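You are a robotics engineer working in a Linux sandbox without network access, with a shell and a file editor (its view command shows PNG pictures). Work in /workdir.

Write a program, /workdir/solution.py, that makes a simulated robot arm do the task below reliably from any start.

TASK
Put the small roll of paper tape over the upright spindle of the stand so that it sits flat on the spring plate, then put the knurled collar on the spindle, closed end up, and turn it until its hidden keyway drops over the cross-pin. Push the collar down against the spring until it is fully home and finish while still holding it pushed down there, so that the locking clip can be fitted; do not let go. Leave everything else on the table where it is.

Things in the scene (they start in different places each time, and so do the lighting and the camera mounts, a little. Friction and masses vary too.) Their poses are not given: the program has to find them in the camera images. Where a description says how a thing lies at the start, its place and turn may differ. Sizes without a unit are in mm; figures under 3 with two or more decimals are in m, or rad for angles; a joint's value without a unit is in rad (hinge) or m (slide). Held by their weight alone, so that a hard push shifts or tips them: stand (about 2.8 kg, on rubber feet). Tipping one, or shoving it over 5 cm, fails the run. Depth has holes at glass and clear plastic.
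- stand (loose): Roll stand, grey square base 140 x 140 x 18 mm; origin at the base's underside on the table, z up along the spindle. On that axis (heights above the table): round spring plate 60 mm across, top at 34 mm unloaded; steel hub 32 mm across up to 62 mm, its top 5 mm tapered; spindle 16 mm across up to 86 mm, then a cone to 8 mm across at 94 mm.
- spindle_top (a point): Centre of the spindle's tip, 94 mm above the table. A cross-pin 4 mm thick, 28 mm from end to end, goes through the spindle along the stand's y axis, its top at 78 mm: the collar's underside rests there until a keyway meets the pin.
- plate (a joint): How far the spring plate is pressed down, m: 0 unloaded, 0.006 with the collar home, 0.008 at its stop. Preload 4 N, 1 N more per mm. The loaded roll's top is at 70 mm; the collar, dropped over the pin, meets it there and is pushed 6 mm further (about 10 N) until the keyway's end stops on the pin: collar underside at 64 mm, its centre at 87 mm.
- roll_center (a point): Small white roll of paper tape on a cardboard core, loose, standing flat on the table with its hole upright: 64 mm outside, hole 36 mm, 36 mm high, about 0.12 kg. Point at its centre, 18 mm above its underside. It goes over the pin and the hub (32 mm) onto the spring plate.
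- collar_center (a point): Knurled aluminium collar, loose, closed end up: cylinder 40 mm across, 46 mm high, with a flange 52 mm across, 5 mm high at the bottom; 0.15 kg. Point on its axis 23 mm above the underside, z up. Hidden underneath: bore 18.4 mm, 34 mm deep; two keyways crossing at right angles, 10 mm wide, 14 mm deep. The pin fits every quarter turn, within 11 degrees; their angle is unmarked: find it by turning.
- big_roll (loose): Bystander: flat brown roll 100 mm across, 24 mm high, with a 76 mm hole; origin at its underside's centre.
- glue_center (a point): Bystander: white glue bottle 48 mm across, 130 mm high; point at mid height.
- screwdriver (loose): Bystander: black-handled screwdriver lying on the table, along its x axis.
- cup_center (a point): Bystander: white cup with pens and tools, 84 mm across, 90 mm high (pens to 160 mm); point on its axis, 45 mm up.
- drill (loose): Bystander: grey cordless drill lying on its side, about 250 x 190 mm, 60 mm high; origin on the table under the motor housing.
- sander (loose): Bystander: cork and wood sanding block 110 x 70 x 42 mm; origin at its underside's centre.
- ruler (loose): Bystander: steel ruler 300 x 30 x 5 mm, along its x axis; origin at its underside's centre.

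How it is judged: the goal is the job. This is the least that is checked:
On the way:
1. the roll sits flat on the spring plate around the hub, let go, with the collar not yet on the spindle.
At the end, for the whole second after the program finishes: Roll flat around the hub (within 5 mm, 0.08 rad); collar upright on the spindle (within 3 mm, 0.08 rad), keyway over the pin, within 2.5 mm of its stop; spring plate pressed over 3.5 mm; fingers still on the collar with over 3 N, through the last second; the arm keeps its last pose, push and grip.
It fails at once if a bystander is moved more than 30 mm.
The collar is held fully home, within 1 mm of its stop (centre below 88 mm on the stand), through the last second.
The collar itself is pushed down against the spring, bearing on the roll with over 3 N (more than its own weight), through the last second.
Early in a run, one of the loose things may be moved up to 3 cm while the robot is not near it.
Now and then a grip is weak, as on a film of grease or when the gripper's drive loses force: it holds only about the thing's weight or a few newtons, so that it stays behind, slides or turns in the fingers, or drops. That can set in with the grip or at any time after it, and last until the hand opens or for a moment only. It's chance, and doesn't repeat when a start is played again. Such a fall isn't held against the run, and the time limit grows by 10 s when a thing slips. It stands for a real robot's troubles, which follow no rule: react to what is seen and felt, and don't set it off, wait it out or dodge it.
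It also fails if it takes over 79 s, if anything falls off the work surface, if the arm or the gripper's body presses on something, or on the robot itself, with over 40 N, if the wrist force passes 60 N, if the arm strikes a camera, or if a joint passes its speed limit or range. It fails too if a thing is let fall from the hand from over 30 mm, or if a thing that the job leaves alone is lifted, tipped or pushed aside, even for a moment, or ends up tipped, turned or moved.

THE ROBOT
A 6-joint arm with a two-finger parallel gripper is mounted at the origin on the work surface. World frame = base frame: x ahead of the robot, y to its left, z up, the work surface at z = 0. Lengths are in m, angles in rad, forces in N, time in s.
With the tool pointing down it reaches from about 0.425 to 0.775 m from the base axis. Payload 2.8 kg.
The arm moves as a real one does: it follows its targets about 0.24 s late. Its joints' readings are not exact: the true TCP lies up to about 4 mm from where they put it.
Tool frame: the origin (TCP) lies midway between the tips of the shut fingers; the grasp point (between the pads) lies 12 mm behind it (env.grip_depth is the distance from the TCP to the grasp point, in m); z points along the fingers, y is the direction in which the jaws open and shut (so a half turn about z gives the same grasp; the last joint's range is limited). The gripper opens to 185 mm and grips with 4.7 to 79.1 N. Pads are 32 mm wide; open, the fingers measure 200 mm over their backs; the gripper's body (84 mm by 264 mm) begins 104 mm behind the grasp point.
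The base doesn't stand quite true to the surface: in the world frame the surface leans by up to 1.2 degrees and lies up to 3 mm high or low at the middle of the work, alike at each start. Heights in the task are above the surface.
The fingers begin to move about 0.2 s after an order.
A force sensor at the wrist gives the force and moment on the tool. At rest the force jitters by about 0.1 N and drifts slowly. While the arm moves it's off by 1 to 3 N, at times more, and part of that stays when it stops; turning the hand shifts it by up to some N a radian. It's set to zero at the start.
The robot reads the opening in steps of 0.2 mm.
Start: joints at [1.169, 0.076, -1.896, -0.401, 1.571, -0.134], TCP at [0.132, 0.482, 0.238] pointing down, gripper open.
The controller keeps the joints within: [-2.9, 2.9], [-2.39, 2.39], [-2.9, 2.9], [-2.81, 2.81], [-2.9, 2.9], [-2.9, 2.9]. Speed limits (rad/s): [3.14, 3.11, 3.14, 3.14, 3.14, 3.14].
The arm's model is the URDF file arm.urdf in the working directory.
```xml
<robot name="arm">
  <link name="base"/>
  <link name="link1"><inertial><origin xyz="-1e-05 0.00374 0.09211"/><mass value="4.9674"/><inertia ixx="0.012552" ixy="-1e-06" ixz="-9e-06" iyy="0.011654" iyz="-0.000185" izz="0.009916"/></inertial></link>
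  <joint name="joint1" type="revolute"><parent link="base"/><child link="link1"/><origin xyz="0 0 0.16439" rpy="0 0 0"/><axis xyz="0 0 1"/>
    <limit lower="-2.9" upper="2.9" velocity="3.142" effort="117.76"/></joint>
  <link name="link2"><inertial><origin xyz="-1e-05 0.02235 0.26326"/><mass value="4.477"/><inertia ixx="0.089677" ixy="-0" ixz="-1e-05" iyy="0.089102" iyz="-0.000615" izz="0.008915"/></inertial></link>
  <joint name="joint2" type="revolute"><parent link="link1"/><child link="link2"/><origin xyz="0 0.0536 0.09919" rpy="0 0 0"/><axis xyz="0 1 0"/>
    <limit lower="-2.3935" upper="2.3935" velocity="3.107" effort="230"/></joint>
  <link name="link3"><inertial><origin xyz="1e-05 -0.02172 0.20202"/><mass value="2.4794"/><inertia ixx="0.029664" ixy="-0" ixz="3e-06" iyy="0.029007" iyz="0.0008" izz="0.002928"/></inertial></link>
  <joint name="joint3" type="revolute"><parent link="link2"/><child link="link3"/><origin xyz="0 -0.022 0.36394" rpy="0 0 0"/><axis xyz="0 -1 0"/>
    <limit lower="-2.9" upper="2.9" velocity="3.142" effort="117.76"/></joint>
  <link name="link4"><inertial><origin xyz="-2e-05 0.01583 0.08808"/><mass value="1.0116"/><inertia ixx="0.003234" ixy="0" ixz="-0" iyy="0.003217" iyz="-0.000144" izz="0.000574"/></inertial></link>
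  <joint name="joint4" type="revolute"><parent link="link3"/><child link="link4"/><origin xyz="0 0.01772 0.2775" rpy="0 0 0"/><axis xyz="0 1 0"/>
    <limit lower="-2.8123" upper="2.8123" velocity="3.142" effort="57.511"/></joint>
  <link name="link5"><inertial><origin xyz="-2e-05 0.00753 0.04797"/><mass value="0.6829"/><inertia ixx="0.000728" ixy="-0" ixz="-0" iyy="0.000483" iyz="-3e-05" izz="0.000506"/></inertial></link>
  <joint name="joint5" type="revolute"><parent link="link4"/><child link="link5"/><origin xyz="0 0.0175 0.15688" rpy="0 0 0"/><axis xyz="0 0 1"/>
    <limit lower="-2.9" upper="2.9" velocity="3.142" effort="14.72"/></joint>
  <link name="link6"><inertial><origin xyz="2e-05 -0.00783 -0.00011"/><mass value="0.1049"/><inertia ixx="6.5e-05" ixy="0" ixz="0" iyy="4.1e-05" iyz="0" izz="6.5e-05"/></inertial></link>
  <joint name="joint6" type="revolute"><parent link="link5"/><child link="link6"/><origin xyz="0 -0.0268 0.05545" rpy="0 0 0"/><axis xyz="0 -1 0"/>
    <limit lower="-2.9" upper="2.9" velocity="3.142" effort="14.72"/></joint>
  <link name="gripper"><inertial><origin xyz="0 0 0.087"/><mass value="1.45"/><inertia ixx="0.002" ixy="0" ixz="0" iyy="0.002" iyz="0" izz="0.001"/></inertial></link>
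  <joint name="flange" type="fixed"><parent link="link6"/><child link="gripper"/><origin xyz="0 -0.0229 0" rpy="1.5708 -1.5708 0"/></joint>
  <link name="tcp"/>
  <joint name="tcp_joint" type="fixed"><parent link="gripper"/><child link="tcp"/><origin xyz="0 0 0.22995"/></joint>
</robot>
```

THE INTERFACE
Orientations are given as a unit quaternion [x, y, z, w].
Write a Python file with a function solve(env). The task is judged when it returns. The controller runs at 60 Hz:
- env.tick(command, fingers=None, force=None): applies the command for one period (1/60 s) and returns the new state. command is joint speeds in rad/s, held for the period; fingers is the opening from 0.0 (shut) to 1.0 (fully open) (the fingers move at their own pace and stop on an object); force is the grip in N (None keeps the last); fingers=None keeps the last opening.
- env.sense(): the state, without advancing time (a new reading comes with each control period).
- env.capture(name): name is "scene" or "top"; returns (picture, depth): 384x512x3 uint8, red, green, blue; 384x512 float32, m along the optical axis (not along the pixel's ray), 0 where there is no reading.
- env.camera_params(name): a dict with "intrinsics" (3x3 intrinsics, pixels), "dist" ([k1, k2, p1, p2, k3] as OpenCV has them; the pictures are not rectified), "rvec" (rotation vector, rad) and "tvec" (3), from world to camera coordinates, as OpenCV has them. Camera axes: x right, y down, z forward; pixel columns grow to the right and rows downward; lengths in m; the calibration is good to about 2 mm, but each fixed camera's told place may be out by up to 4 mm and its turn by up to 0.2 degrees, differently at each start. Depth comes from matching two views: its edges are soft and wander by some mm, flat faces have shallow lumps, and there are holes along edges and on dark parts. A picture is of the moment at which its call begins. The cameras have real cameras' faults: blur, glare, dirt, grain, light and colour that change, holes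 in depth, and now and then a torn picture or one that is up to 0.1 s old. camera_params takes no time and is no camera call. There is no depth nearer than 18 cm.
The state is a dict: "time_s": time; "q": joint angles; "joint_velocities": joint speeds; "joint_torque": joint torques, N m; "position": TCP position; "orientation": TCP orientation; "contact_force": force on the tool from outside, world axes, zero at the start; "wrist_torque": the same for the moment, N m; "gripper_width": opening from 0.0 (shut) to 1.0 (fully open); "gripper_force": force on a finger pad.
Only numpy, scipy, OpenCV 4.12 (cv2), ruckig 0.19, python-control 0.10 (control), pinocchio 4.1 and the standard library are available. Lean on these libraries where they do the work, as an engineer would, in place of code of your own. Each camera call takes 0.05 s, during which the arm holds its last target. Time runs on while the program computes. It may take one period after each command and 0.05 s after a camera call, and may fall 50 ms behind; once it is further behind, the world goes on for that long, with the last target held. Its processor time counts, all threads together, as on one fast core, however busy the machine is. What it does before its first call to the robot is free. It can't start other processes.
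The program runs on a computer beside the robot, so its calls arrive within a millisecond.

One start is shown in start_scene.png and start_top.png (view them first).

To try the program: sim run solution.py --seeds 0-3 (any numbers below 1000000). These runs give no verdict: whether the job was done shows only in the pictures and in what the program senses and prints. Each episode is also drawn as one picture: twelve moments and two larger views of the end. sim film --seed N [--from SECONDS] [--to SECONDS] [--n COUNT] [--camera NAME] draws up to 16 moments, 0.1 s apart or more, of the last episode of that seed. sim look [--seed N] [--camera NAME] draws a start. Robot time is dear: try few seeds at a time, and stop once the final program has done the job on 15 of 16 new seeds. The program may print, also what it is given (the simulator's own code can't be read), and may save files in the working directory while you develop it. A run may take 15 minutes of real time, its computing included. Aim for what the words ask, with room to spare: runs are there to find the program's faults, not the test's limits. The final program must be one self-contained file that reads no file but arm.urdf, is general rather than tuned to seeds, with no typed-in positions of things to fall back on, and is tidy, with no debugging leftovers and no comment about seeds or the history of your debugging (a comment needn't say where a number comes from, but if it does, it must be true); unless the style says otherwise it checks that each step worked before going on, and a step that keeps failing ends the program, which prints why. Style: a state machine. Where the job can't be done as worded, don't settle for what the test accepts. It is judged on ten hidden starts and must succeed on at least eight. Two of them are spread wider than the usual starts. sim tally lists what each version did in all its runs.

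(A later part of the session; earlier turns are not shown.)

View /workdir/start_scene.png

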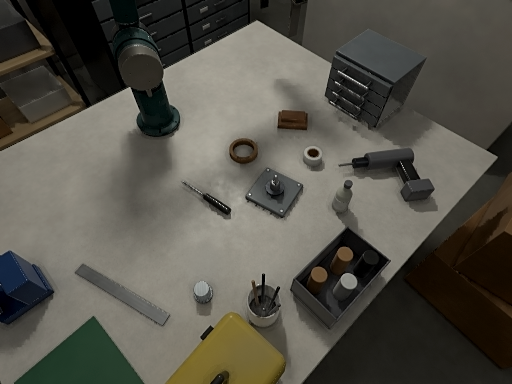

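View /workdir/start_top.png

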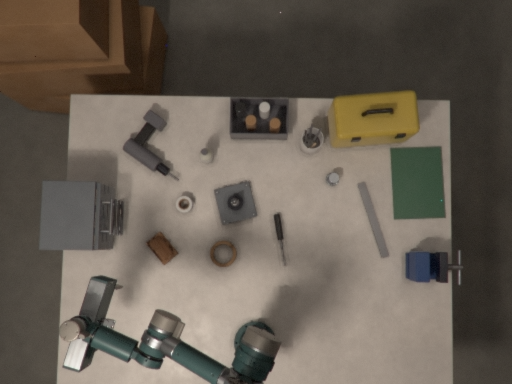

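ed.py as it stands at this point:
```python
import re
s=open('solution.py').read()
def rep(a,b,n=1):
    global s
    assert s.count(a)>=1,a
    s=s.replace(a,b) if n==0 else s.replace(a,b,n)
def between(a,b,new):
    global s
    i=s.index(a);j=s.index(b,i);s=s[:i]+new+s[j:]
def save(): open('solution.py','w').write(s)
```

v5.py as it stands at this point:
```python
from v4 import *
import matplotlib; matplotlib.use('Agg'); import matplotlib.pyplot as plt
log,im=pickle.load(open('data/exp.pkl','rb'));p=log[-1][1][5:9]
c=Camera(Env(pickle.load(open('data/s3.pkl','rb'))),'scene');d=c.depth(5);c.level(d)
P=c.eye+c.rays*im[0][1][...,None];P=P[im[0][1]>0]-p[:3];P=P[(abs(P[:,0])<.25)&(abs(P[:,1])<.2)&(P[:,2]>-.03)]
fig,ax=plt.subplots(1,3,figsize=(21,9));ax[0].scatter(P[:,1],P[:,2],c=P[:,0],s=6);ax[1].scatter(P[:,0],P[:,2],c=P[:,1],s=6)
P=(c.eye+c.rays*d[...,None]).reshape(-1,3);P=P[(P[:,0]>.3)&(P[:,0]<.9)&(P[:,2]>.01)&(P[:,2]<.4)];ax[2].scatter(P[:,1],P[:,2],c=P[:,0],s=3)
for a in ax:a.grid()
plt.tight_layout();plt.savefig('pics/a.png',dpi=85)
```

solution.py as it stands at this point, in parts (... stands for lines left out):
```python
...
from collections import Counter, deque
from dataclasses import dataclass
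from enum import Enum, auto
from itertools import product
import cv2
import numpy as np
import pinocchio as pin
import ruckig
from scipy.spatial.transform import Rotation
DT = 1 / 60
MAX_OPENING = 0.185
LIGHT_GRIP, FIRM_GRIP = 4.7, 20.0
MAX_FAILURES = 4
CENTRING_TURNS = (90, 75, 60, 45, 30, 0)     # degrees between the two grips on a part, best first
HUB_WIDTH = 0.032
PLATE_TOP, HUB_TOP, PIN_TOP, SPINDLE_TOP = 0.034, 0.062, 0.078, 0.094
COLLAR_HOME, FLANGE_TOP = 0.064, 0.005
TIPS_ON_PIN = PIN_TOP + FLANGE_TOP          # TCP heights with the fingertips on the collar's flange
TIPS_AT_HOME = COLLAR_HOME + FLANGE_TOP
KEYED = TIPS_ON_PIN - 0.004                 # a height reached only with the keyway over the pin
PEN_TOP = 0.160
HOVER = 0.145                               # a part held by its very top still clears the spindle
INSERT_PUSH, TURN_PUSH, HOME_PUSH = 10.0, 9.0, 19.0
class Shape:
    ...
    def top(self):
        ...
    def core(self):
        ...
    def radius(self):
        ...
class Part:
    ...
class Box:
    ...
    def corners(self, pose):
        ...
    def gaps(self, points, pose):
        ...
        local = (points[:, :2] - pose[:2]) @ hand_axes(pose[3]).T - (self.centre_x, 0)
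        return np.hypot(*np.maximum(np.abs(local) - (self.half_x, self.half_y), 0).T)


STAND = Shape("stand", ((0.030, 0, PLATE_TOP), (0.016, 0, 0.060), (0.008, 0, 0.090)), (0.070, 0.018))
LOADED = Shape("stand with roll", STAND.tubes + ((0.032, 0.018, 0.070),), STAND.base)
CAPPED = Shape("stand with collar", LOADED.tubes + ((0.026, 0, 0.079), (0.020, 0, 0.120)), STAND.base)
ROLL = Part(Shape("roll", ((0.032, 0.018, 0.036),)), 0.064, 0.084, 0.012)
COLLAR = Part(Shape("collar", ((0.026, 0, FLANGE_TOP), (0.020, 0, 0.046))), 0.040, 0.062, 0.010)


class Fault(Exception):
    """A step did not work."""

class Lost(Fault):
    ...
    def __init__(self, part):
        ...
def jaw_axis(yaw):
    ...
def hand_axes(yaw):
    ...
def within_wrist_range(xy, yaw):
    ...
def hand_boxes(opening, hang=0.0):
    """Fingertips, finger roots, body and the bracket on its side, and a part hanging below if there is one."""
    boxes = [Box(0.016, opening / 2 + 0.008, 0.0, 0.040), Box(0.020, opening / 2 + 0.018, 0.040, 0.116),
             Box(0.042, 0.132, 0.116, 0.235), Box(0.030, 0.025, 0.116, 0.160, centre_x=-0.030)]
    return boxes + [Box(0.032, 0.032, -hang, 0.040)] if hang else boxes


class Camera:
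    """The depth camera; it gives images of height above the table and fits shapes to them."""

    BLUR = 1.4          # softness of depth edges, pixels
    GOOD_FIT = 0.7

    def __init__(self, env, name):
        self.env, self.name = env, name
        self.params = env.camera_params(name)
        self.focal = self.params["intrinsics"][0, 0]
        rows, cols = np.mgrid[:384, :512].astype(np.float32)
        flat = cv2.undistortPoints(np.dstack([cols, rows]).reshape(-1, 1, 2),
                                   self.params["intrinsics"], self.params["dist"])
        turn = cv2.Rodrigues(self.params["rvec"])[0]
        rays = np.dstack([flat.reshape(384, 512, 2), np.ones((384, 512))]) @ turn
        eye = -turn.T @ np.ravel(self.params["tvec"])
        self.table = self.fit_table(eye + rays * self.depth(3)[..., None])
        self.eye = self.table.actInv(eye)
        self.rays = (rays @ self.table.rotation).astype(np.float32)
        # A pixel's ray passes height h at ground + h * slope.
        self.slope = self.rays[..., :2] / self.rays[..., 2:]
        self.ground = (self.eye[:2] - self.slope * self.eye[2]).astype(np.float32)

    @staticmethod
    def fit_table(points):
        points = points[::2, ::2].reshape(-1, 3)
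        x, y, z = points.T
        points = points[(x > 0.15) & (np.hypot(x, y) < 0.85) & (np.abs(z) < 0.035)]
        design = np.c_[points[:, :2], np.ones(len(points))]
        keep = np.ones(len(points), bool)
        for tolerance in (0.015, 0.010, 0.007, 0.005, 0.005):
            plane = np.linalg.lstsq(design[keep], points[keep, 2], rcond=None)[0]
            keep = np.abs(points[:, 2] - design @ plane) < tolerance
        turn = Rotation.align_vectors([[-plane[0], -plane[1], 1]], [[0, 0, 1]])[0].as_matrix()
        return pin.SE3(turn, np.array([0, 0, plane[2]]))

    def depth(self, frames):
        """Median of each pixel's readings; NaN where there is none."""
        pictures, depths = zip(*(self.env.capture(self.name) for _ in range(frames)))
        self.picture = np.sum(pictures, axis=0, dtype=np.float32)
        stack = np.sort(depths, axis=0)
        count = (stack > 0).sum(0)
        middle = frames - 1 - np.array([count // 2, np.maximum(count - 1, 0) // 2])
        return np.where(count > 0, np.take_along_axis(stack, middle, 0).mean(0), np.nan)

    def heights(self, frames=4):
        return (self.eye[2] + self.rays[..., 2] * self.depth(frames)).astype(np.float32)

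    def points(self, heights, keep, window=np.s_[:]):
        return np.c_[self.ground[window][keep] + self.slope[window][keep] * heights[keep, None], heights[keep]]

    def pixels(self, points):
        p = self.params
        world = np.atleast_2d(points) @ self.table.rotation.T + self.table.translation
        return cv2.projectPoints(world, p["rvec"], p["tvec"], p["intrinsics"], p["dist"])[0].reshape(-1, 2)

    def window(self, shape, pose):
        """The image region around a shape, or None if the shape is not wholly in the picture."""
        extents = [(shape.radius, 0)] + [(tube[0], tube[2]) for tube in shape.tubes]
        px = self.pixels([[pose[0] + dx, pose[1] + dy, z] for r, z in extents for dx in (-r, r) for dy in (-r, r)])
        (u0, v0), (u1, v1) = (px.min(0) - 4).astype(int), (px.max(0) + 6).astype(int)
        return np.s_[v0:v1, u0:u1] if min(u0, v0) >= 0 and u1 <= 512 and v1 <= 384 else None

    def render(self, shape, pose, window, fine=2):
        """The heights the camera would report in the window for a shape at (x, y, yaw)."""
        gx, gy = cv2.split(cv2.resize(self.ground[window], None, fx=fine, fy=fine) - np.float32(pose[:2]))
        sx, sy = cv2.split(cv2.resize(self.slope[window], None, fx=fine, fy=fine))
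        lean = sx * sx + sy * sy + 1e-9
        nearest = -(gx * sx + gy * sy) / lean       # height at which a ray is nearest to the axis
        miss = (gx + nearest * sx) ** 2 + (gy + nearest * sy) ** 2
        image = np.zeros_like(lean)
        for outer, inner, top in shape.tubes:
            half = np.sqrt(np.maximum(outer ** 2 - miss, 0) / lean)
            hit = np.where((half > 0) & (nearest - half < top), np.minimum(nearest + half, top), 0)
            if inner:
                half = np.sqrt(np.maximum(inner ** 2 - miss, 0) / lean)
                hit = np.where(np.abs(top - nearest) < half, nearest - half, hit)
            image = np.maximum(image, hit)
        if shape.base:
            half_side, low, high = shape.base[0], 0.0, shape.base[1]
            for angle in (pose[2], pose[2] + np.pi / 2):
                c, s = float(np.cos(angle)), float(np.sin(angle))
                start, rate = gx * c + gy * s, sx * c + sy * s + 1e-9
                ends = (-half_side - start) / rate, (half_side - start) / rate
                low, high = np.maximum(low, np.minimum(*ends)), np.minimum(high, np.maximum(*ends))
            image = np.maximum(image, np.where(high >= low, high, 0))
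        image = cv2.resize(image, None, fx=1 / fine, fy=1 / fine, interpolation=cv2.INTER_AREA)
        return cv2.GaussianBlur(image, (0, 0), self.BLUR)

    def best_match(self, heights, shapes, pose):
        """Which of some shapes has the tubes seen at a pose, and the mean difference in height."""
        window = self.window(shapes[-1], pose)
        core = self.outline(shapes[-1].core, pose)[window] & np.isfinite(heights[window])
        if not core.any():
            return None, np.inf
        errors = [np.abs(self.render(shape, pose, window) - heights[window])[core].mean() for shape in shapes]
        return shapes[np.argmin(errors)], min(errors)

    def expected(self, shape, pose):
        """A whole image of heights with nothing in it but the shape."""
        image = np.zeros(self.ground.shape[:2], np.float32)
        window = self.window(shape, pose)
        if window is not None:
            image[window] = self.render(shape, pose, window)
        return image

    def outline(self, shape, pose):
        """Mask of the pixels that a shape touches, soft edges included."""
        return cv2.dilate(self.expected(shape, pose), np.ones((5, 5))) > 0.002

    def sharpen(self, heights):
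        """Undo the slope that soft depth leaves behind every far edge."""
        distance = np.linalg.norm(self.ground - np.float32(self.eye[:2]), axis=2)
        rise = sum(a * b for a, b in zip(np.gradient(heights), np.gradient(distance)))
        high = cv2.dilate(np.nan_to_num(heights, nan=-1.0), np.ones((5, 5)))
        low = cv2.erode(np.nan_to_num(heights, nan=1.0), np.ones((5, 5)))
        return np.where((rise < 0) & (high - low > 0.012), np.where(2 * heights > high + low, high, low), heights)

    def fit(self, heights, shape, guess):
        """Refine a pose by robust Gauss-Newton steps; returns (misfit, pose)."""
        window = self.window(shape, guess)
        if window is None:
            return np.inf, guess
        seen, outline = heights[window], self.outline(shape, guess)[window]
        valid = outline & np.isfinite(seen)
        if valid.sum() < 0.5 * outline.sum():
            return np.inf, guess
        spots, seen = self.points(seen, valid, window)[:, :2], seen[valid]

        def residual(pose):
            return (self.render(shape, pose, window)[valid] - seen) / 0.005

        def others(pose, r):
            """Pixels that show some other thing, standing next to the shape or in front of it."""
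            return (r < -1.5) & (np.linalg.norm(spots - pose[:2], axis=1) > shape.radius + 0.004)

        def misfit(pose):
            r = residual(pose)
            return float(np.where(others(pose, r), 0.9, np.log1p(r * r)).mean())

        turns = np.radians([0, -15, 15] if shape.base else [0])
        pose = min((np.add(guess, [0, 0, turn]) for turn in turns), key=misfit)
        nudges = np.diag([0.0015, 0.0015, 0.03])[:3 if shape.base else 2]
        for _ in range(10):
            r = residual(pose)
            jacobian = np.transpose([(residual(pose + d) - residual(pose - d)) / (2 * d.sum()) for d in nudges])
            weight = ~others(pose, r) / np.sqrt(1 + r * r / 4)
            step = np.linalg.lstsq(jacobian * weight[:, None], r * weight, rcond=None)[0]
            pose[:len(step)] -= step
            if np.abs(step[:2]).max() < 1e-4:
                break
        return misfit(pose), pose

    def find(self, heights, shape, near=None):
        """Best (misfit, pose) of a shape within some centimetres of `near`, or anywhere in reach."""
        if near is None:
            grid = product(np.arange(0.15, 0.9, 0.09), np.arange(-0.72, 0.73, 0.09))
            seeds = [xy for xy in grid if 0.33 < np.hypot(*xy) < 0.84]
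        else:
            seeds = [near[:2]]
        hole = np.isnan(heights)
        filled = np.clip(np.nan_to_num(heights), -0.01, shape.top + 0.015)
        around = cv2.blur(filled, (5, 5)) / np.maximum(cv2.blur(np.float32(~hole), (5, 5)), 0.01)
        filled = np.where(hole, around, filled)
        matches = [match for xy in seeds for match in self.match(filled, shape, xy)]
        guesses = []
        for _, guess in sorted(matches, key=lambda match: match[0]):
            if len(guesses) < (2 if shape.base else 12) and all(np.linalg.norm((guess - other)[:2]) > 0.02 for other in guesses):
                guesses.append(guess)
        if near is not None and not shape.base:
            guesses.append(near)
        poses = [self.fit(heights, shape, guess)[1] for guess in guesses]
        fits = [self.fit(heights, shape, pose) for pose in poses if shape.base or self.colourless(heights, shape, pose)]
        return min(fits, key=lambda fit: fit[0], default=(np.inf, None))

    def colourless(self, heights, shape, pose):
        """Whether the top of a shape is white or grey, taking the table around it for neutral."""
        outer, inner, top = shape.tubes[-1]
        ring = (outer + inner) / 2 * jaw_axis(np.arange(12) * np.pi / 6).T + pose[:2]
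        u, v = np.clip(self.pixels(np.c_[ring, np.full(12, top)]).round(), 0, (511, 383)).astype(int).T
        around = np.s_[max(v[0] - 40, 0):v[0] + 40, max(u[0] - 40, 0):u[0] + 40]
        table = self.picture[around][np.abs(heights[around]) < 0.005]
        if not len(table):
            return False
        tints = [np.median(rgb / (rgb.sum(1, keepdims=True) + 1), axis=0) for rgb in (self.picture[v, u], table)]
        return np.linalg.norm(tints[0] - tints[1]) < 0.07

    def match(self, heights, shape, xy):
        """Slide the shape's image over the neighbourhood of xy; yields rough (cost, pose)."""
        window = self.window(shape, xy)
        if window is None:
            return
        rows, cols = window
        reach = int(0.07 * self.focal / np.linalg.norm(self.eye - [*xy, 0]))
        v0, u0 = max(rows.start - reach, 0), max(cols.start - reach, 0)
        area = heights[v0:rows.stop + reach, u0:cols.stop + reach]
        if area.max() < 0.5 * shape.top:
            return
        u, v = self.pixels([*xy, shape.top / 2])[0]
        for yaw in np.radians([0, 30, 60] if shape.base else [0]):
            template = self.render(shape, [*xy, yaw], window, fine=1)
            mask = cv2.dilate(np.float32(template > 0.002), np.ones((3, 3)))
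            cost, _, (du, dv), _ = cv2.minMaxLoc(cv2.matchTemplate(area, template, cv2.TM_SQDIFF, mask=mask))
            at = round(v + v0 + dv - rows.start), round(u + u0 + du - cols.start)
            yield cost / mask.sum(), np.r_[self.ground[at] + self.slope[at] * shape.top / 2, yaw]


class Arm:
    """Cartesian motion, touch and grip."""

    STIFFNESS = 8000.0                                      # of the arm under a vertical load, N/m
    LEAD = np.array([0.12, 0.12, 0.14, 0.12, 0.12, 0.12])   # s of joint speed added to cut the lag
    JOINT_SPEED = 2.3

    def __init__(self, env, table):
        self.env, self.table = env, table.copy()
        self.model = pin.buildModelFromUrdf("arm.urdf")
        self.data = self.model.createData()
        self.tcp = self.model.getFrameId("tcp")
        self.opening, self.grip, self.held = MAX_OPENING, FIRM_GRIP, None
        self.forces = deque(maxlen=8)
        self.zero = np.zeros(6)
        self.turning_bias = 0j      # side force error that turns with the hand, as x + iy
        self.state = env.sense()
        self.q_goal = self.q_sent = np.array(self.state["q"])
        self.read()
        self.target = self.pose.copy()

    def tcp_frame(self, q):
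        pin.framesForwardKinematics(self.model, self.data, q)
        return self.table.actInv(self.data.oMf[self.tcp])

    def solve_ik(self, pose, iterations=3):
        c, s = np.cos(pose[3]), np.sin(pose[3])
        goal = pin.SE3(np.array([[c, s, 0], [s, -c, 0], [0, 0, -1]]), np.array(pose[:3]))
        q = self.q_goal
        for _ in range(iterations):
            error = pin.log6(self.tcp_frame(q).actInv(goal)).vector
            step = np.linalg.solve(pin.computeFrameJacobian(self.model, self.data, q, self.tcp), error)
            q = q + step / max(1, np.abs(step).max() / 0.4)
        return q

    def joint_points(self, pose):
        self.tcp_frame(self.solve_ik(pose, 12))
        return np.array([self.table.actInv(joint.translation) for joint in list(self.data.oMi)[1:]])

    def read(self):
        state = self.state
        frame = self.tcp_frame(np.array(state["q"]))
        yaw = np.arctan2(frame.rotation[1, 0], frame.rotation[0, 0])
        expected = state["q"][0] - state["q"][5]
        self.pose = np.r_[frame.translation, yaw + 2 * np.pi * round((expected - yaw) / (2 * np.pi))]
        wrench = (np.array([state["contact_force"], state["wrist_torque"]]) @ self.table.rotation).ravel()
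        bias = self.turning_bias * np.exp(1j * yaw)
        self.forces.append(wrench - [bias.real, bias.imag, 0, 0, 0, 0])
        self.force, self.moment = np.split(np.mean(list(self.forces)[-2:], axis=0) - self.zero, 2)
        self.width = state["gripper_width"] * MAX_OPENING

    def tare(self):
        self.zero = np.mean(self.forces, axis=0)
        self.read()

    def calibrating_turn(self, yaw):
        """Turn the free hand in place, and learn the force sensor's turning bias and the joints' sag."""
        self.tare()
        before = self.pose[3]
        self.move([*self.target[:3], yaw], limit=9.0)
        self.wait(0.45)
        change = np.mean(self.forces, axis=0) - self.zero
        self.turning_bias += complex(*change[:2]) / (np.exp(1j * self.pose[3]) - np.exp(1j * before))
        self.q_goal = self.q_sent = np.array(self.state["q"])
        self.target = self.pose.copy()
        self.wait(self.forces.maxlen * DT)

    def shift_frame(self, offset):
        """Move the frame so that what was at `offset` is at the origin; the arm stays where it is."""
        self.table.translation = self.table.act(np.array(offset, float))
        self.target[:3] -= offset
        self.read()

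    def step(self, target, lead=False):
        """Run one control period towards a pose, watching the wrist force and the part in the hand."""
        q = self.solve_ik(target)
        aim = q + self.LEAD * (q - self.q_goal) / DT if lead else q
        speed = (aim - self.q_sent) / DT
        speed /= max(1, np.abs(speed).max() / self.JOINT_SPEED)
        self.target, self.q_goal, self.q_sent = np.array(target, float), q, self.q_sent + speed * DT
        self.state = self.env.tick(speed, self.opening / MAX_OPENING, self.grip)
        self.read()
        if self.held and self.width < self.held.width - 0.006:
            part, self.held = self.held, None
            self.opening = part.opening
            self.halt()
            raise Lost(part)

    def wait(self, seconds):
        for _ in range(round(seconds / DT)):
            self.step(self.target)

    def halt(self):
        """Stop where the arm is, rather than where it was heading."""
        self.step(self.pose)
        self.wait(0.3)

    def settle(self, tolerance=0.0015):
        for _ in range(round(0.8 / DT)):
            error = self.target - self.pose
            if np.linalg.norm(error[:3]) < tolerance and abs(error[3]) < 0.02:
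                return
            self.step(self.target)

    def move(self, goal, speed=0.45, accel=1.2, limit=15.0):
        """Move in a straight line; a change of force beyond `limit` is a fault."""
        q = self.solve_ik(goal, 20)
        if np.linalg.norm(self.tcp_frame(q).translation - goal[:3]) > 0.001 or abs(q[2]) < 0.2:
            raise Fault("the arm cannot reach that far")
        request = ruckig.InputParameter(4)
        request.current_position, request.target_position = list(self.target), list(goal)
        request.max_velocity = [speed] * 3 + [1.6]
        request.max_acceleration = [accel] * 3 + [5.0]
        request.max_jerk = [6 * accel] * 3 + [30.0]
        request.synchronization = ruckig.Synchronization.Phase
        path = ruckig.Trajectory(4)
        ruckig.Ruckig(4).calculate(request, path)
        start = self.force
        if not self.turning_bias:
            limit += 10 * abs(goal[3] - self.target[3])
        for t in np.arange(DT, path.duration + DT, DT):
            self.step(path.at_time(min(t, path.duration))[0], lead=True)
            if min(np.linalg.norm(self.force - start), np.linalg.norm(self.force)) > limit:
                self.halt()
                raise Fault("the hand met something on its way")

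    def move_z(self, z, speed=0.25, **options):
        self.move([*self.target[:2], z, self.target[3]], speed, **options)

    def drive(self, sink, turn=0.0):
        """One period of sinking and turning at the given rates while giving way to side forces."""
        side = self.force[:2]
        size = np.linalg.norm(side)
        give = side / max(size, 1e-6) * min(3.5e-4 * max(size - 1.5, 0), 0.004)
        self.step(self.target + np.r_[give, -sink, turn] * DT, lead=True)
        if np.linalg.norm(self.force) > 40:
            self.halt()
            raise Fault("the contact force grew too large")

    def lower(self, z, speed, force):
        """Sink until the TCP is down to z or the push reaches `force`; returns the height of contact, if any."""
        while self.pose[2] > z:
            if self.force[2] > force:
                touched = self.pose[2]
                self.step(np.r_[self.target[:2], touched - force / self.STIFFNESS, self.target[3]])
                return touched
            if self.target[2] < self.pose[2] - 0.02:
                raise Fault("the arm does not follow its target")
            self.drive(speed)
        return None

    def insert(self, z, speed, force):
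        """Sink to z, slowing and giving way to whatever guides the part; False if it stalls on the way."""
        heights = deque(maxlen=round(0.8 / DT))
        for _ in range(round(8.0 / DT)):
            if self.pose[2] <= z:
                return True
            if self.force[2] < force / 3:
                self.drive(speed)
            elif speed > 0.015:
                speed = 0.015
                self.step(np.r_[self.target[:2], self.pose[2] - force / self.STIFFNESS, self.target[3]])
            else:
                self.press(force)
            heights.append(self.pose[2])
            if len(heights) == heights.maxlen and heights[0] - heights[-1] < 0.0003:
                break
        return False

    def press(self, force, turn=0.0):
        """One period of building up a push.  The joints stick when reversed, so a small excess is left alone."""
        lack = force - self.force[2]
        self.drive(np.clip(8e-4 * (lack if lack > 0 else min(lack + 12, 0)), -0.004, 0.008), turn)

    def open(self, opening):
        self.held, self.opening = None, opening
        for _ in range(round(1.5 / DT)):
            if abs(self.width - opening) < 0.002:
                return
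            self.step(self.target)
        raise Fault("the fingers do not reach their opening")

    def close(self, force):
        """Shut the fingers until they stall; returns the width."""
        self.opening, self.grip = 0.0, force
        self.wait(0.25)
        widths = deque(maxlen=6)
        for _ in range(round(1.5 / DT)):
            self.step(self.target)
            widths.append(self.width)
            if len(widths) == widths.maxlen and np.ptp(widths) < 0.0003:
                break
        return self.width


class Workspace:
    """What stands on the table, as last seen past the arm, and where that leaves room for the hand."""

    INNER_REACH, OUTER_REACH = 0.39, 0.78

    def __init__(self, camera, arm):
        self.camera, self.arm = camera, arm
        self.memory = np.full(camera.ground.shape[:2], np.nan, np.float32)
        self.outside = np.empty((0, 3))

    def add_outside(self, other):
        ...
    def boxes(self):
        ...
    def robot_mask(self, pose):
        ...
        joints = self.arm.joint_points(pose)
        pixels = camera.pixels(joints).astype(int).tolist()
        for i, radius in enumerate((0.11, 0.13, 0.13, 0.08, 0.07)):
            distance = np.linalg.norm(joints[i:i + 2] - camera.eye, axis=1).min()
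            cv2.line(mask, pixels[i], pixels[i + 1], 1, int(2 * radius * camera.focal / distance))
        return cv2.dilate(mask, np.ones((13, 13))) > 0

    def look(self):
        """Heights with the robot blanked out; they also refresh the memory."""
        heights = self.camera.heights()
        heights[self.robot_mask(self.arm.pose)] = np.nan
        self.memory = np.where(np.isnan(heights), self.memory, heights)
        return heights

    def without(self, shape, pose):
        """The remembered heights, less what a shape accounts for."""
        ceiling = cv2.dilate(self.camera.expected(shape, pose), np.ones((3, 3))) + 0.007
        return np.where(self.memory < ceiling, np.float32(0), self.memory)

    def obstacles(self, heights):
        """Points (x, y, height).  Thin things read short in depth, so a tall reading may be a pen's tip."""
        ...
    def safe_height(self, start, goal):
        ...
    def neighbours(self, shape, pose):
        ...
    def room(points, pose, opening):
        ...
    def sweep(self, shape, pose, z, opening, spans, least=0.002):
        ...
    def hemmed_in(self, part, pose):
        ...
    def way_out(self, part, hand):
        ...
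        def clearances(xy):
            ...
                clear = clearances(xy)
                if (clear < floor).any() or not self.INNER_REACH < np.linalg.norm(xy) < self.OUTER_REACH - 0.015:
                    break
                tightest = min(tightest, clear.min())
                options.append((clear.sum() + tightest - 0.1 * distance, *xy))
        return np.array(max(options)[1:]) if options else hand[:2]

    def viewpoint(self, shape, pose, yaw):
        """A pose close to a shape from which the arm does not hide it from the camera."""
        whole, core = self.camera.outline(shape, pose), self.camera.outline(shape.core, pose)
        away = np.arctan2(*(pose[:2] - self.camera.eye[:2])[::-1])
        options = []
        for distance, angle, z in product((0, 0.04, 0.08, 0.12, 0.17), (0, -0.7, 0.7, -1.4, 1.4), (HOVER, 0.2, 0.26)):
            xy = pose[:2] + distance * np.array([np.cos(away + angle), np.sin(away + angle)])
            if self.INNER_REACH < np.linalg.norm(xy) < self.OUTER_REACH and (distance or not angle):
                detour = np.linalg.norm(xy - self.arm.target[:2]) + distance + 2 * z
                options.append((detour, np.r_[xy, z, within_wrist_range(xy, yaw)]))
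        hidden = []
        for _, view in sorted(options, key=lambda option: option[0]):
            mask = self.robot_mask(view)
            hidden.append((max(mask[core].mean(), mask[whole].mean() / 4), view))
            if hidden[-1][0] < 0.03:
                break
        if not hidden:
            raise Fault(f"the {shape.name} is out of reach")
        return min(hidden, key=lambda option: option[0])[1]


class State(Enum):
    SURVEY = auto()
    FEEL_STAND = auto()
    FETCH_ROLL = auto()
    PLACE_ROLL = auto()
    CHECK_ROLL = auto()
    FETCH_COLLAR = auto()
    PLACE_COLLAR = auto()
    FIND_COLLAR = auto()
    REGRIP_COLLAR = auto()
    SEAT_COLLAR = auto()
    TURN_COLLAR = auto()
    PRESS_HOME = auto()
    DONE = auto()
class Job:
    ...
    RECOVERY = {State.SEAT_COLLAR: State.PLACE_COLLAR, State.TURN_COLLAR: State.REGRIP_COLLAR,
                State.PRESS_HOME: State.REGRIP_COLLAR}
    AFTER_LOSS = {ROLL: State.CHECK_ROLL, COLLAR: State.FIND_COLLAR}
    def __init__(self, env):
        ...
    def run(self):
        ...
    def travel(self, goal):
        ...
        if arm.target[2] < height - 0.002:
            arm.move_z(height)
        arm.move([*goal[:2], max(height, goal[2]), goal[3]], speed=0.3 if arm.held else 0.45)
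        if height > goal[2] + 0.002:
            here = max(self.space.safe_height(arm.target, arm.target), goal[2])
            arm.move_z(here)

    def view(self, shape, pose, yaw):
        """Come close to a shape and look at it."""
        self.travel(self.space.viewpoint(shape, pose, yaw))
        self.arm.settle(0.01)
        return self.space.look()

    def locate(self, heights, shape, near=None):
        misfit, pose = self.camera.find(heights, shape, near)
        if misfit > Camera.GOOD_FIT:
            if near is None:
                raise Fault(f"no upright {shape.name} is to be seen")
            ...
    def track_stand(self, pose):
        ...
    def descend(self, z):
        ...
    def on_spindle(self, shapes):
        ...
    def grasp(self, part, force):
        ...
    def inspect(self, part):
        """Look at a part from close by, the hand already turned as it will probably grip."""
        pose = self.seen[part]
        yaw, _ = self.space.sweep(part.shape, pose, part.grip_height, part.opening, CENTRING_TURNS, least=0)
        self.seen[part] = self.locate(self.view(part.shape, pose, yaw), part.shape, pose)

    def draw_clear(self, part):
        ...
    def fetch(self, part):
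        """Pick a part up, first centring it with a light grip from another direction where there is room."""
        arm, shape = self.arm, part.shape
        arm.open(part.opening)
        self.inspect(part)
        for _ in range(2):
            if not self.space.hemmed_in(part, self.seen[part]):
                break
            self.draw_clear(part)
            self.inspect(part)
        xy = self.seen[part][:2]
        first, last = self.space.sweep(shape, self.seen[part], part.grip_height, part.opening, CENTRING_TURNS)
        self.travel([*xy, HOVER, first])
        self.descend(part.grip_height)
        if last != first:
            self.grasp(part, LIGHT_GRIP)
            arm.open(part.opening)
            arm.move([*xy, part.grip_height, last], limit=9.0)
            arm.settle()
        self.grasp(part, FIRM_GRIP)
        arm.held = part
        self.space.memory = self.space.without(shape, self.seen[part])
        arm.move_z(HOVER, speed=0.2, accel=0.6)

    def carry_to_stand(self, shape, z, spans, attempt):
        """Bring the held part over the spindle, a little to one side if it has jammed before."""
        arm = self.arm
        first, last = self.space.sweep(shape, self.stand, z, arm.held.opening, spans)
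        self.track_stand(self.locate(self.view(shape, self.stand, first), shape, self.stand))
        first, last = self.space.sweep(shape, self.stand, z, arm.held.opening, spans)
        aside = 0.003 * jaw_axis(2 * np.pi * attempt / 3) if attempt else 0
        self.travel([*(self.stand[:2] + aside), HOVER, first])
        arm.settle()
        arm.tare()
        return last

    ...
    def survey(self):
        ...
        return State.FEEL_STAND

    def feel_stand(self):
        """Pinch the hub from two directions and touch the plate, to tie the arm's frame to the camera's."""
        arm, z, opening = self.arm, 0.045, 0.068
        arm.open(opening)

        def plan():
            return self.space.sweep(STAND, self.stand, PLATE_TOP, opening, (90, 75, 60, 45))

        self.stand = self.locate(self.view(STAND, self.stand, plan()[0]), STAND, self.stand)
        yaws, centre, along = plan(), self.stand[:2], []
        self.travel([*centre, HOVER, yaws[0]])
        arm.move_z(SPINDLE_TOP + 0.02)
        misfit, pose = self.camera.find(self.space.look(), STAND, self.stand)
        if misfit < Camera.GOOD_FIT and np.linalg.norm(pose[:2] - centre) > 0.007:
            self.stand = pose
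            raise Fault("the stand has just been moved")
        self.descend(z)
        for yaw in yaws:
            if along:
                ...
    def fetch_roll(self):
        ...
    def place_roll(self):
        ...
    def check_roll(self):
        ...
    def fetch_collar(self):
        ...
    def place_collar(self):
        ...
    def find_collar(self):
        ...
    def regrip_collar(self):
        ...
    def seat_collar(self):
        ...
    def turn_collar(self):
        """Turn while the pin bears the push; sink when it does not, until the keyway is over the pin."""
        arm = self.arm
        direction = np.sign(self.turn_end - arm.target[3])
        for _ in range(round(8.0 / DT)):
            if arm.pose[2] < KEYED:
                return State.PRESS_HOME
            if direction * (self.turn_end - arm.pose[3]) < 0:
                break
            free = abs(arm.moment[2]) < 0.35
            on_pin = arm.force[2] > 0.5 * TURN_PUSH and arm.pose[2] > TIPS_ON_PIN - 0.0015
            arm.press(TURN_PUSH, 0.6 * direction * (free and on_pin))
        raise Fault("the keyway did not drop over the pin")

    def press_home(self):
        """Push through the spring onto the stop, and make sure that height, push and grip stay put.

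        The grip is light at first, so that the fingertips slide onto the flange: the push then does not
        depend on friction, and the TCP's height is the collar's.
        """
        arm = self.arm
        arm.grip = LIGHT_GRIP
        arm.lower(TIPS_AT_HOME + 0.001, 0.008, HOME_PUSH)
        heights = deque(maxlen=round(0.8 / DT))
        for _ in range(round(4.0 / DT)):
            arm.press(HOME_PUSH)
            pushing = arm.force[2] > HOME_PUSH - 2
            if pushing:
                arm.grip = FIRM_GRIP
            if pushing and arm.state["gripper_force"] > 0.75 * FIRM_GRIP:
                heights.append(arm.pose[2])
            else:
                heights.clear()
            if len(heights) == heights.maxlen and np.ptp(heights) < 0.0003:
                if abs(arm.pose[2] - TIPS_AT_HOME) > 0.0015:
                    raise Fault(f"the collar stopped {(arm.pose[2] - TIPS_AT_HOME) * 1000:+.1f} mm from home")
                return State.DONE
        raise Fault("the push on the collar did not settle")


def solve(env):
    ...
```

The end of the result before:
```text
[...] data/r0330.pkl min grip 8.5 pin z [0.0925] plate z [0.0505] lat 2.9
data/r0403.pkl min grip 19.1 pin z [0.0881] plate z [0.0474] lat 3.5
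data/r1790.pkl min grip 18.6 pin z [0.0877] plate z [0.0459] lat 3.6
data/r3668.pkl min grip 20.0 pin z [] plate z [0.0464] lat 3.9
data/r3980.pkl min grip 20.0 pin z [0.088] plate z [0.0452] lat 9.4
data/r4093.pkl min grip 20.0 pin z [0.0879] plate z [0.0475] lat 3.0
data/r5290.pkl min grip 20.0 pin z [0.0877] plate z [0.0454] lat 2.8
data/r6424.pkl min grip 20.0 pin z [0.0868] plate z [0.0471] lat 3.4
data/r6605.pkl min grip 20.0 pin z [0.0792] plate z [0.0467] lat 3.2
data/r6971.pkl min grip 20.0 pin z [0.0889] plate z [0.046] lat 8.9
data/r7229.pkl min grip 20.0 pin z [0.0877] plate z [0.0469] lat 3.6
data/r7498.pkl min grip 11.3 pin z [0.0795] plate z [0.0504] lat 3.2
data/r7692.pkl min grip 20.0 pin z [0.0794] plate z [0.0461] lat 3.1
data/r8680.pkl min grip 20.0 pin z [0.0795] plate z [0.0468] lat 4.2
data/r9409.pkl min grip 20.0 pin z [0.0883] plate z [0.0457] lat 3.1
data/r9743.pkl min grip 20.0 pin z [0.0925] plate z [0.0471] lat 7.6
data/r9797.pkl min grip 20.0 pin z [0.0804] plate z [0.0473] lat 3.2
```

```bash
cd /workdir; python - <<'E'
import pickle,numpy as np,matplotlib; matplotlib.use('Agg'); import matplotlib.pyplot as plt
fig,ax=plt.subplots(4,1,figsize=(22,15))
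for a,n in zip(ax,('0330','7498','9743','0403')):
    log=pickle.load(open(f'data/r{n}.pkl','rb'))[0];L=np.array([l[1] for l in log]);L=L[L[:,0]>16];t=L[:,0]
    a.plot(t,L[:,16],label='grip');a.plot(t,L[:,15]/2,label='w/2');a.plot(t,L[:,7]*200,label='z/5');a.plot(t,L[:,11],label='Fz');a.plot(t,np.hypot(L[:,9],L[:,10]),label='lat');a.legend();a.grid();a.set_title(n)
plt.tight_layout();plt.savefig('pics/a.png',dpi=85)
E
```

View /workdir/pics/a.png

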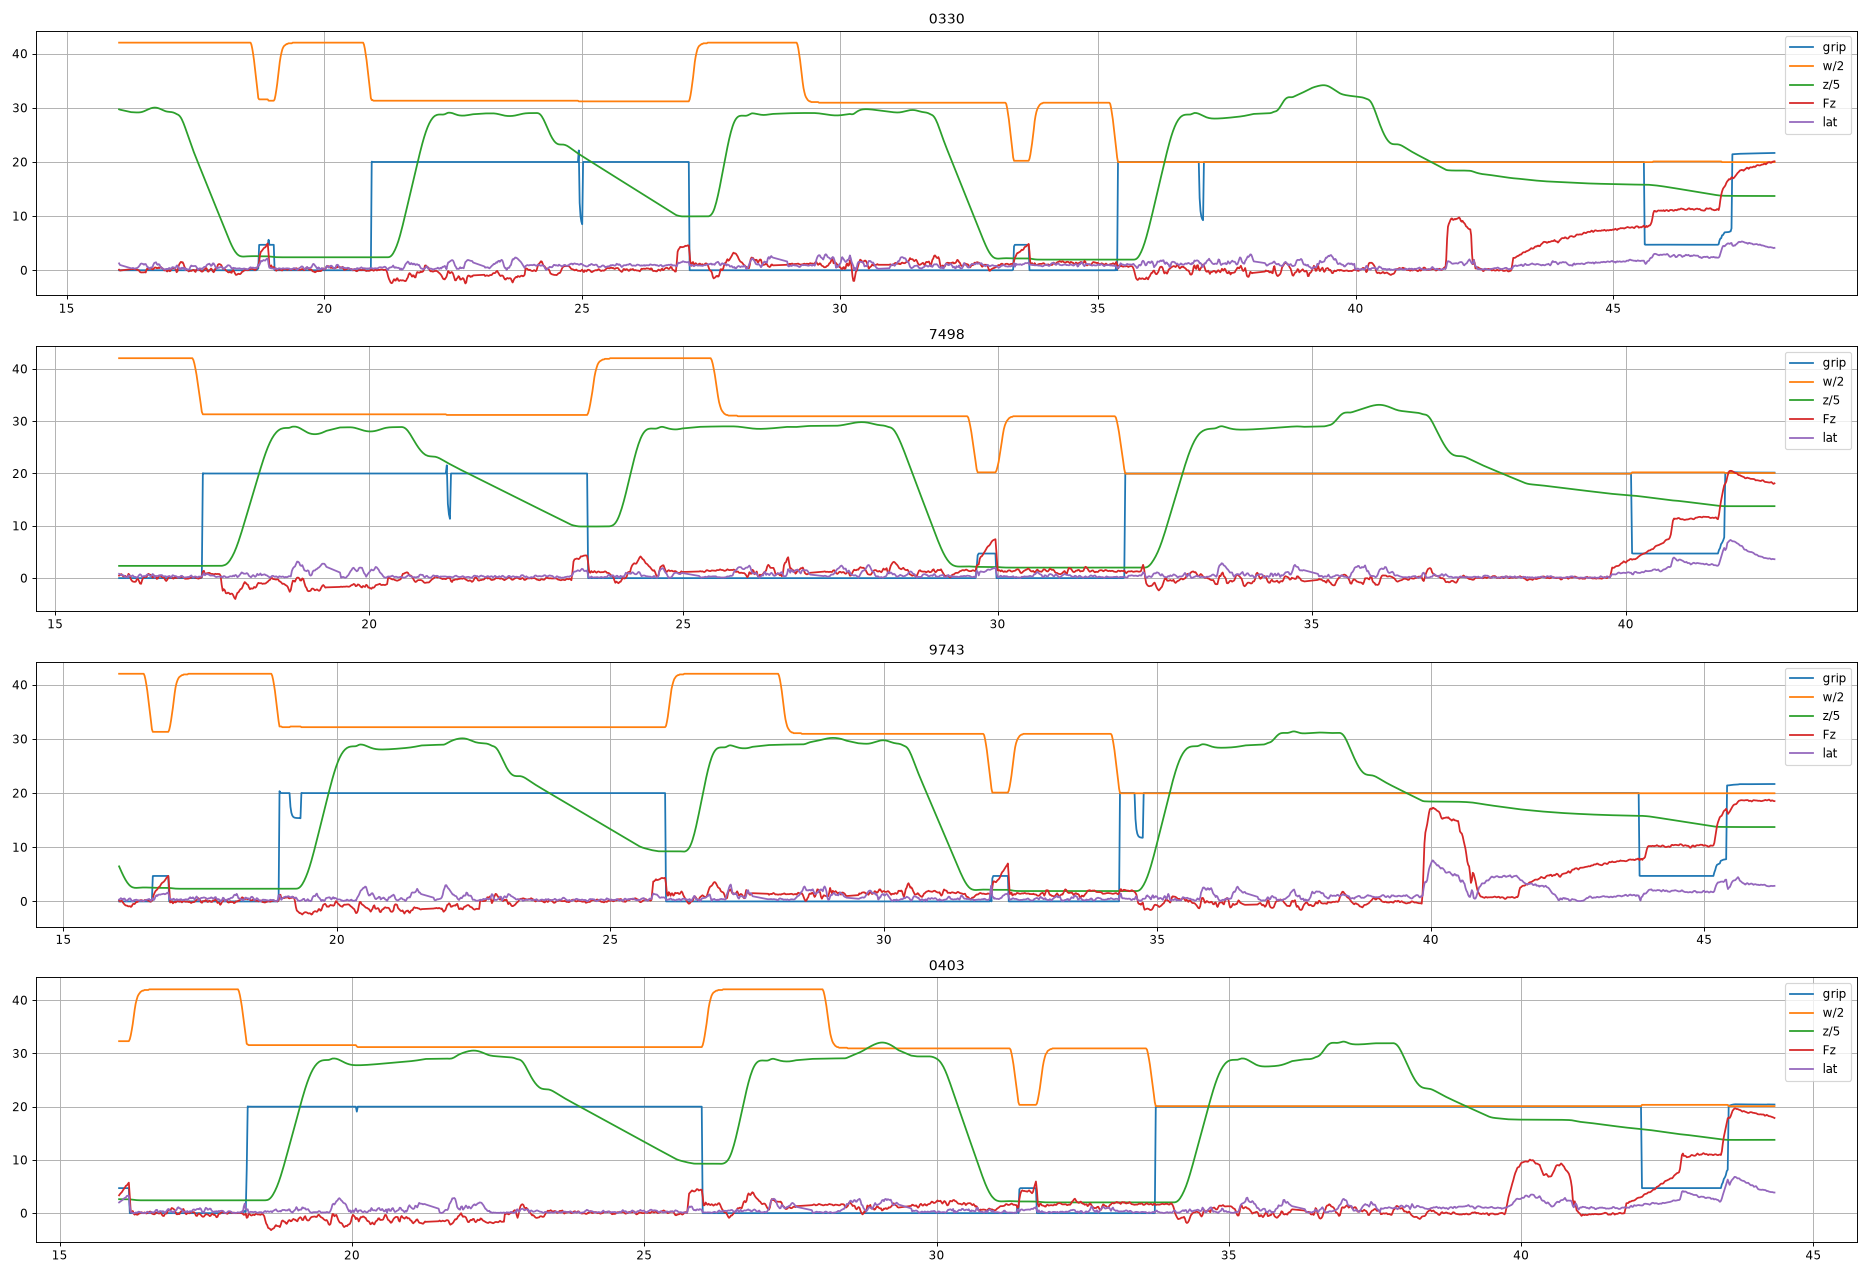

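```bash
cd /workdir; cat > e10.py <<'E'
from ed import *
between("        for _ in range(round(8.0 / DT)):\n            if arm.pose[2] < KEYED","        raise Fault(\"the keyway",'''        keyed = KEYED
        for _ in range(round(8.0 / DT)):
            if arm.pose[2] < keyed:
                return State.PRESS_HOME
            if direction * (self.turn_end - arm.pose[3]) < 0:
                break
            on_pin = arm.force[2] > 0.6 * TURN_PUSH
            if on_pin:
                keyed = max(keyed, arm.pose[2] - 0.004)
            arm.press(TURN_PUSH, 0.6 * direction * (on_pin and abs(arm.moment[2]) < 0.35))
''')
rep("if abs(arm.pose[2] - TIPS_AT_HOME) > 0.0015:\n                    raise Fault(f\"the collar stopped {(arm.pose[2] - TIPS_AT_HOME) * 1000:+.1f} mm from home\")",
"short = arm.pose[2] - TIPS_AT_HOME\n                if not -0.0018 < short < 0.0007:\n                    raise Fault(f\"the collar stopped {short * 1000:+.1f} mm from home\")")
between("    def viewpoint(","        away = np",'''    def hidden(self, shape, pose, hand):
        """Share of a shape that the arm would hide from the camera; a base counts for less."""
        mask = self.robot_mask(hand)
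        shares = [mask[self.camera.outline(piece, pose)].sum() / max(self.camera.outline(piece, pose).sum(), 1)
                  for piece in (shape.core, shape)]
        return max(shares[0], shares[1] / 4)

    def viewpoint(self, shape, pose, yaw):
        """A pose close to a shape from which the arm does not hide it."""
''')
between("    def hidden(","    def viewpoint(",'''    def hidden(self, outlines, hand):
        """Share of a shape that the arm would hide, from the outlines of its core and of the whole."""
        mask = self.robot_mask(hand)
        core, whole = (np.count_nonzero(mask & outline) / max(np.count_nonzero(outline), 1) for outline in outlines)
        return max(core, whole / 4)

    def outlines(self, shape, pose):
        return self.camera.outline(shape.core, pose), self.camera.outline(shape, pose)

    def in_sight(self, shape, pose):
        return self.hidden(self.outlines(shape, pose), self.arm.target) < self.MAY_HIDE

''')
between("        hidden = []\n","class State",'''        if not options:
            raise Fault(f"the {shape.name} is out of reach")
        outlines, tried = self.outlines(shape, pose), []
        for _, view in sorted(options, key=lambda option: option[0]):
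            tried.append((self.hidden(outlines, view), view))
            if tried[-1][0] < self.MAY_HIDE:
                break
        return min(tried, key=lambda option: option[0])[1]


''')
rep("    INNER_REACH, OUTER_REACH = 0.39, 0.78\n","    INNER_REACH, OUTER_REACH = 0.39, 0.78\n    MAY_HIDE = 0.03\n")
rep('''        first, last = self.space.sweep(shape, self.stand, z, arm.held.opening, spans)
        self.track_stand(self.locate(self.view(shape, self.stand, first), shape, self.stand))
        first, last = self.space.sweep(shape, self.stand, z, arm.held.opening, spans)
''','''
        def plan():
            return self.space.sweep(shape, self.stand, z, arm.held.opening, spans)

        if not self.space.in_sight(shape, self.stand):
            self.travel(self.space.viewpoint(shape, self.stand, plan()[0]))
        self.track_stand(self.locate(self.look(), shape, self.stand))
        first, last = plan()
''')
rep('''    def view(self, shape, pose, yaw):
        """Come close to a shape and look at it."""
        self.travel(self.space.viewpoint(shape, pose, yaw))
        self.arm.settle(0.01)
        return self.space.look()
''','''    def look(self):
        self.arm.settle(0.01)
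        return self.space.look()

    def view(self, shape, pose, yaw):
        """Come close to a shape and look at it."""
        self.travel(self.space.viewpoint(shape, pose, yaw))
        return self.look()
''')
rep('''        self.seen[part] = self.locate(self.view(part.shape, pose, yaw), part.shape, pose)
''','''        misfit, found = self.camera.find(self.view(part.shape, pose, yaw), part.shape, pose)
        if misfit > Camera.GOOD_FIT:
            found = self.locate(self.view(SURROUNDINGS, pose, yaw), part.shape)
        self.seen[part] = found
''')
rep("ROLL = Part(",'SURROUNDINGS = Shape("place where the part was", ((0.080, 0, 0.046),))\nROLL = Part(')
rep('''        arm, shape = self.arm, part.shape
        arm.open(part.opening)
''','''        arm, shape = self.arm, part.shape
        if arm.held:
            return
        arm.open(part.opening)
''')
save()
E
python e10.py
cat > inj_tail.py <<'E'

_tick_step=Arm.step
_inj={'t0':None,'until':-1,'tag':None}
class _Env:
    def __init__(s,e):s.e=e;s.grip_depth=e.grip_depth;s.t=0;s.tag=None;s.t0=0;s.until=-1;s.todo=list(INJ)
    def __getattr__(s,n):return getattr(s.e,n)
    def tick(s,v,f,g):
        if _tag[0]!=s.tag:s.tag=_tag[0];s.t0=s.t
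        if s.todo and s.tag==s.todo[0][0] and s.todo[0][1](s.t-s.t0,_log[-1][1]):
            _,_,s.w,d=s.todo.pop(0);s.until=s.t+d;print('inject at',round(s.t,1),_log[-1][1][5:8].round(3))
        st=s.e.tick(v,s.w/.185 if s.t<s.until else f,g);s.t=st['time_s'];return st
_solve=solve
def solve(env):_solve(_Env(env))
E
mk(){ cat solution.py dbg_tail.py > $1; echo "INJ=$2" >> $1; cat inj_tail.py >> $1; }
mk inj1.py "[('place_roll',lambda t,r:t>0.9,.068,.3),('place_collar',lambda t,r:t>0.9,.044,.3)]"
mk inj2.py "[('place_roll',lambda t,r:r[7]<.135,.068,.3),('place_collar',lambda t,r:r[7]<.14,.044,.3)]"
sim run inj1.py --seeds 6; sim run inj2.py --seeds 9
```

```text
seed 6: ran (68.68 s, 1.74 s of it while the program computed)
  peaks (forces smoothed over 0.04 s; joint_speed as a share of its limit): {'wrist_N': 19.98, 'joint_speed': 0.58}
  printed:
    inject at 22.3 [ 0.531 -0.311  0.142]
    23.2 s, PLACE_ROLL: the roll slipped out of the fingers
    inject at 48.8 [0.605 0.373 0.16 ]
    49.7 s, PLACE_COLLAR: the collar slipped out of the fingers
    Collar held home with 17 N at 67.4 s.
    data/r0403.pkl survey@0.1 [stand 0.24 [516.2  63.7]] [roll 0.34 [ 556.3 -400.8]] [collar 0.20 [607.9 376. ]] feel_stand@0.1 sw[ 77. -13.] [stand 0.24 [516.   63.4]] sw[ 77. -13.] [stand 0.13 [515.1  63.5]] bias(4.3-0.6j) [stand 0.20 [515.9  63.1]] shift[-0.7 -2.6 -2.2] fetch_roll@13.0 sw[ -11. -101.] [roll 0.28 [ 539.7 -409.8]] sw[ -12. -102.] place_roll@21.4 [stand 0.22 [516.3  63.3]] sw[-103. -103.] check_roll@23.2 [stand 0.25 [515.8  63.7]] [stand with roll 0.72 [514.6  63.2]] bm[ 2.7  2.8 12.9] fetch_roll@24.1 sw[-48. -48.] [roll 0.42 [ 548.3 -190.7]] sw[-49.  41.] place_roll@32.0 [stand 0.22 [516.2  62.9]] sw[42. 42.] check_roll@38.2 [stand 0.69 [513.5  63.6]] [stand with roll 0.24 [515.   64.2]] bm[ 3.1 14.7  3.1] fetch_collar@39.7 sw[ 17. -73.] [collar 0.30 [607.8 376.8]] sw[ 17. -73.] place_collar@47.9 [stand with roll 0.26 [516.6  63.4]] sw[-73.  37.] find_collar@49.7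 [stand with roll 0.25 [515.2  64.4]] [stand with collar 0.68 [516.1  63. ]] bm[ 3.   2.9 14. ] fetch_collar@50.4 sw[-75.  15.] [collar 0.27 [572.4 291. ]] sw[-73.  17.] place_collar@57.9 [stand with roll 0.26 [515.5  63.7]] sw[ 17. -93.] turn_collar@62.0 press_home@64.5
    end z 68.8 F [-2.5  0.1 17.1] xy [0.8 0.4]
seed 6 drawn, picture: /workdir/pics/film_52_6.png
1 run
seed 9: ran (48.85 s, 1.28 s of it while the program computed)
  peaks (forces smoothed over 0.04 s; joint_speed as a share of its limit): {'wrist_N': 18.46, 'joint_speed': 0.51}
  printed:
    inject at 23.4 [0.54  0.03  0.134]
    24.4 s, PLACE_ROLL: the roll slipped out of the fingers
    inject at 36.6 [0.539 0.031 0.138]
    Collar held home with 19 N at 47.5 s.
    data/r9743.pkl survey@0.1 [stand 0.15 [539.9  30.2]] [roll 0.45 [ 562.2 -311.6]] [collar 0.17 [525.8 332.9]] feel_stand@0.1 sw[ 73. -17.] [stand 0.16 [539.9  29. ]] sw[ 73. -17.] [stand 0.11 [539.9  30.2]] bias(-0.2-3j) [stand 0.15 [539.8  30.2]] shift[ 0.4 -4.1 -3.6] fetch_roll@13.2 sw[ -19. -109.] [roll 0.32 [ 548.2 -290.9]] sw[ -18. -108.] place_roll@21.2 [stand 0.17 [539.8  30.6]] sw[-107. -107.] check_roll@24.4 [stand 0.61 [539.5  30.5]] [stand with roll 0.23 [538.1  30.1]] bm[ 2.7 14.   2.7] fetch_collar@25.6 sw[-108.  -18.] [collar 0.26 [525.3 332.3]] sw[-108.  -18.] place_collar@33.8 [stand with roll 0.24 [539.   30.2]] sw[ -17. -127.] turn_collar@41.4 press_home@44.5
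    end z 68.6 F [-2.1 -1.3 19.3] xy [ 0.6 -0.4]
seed 9 drawn, picture: /workdir/pics/film_53_9.png
1 run
```

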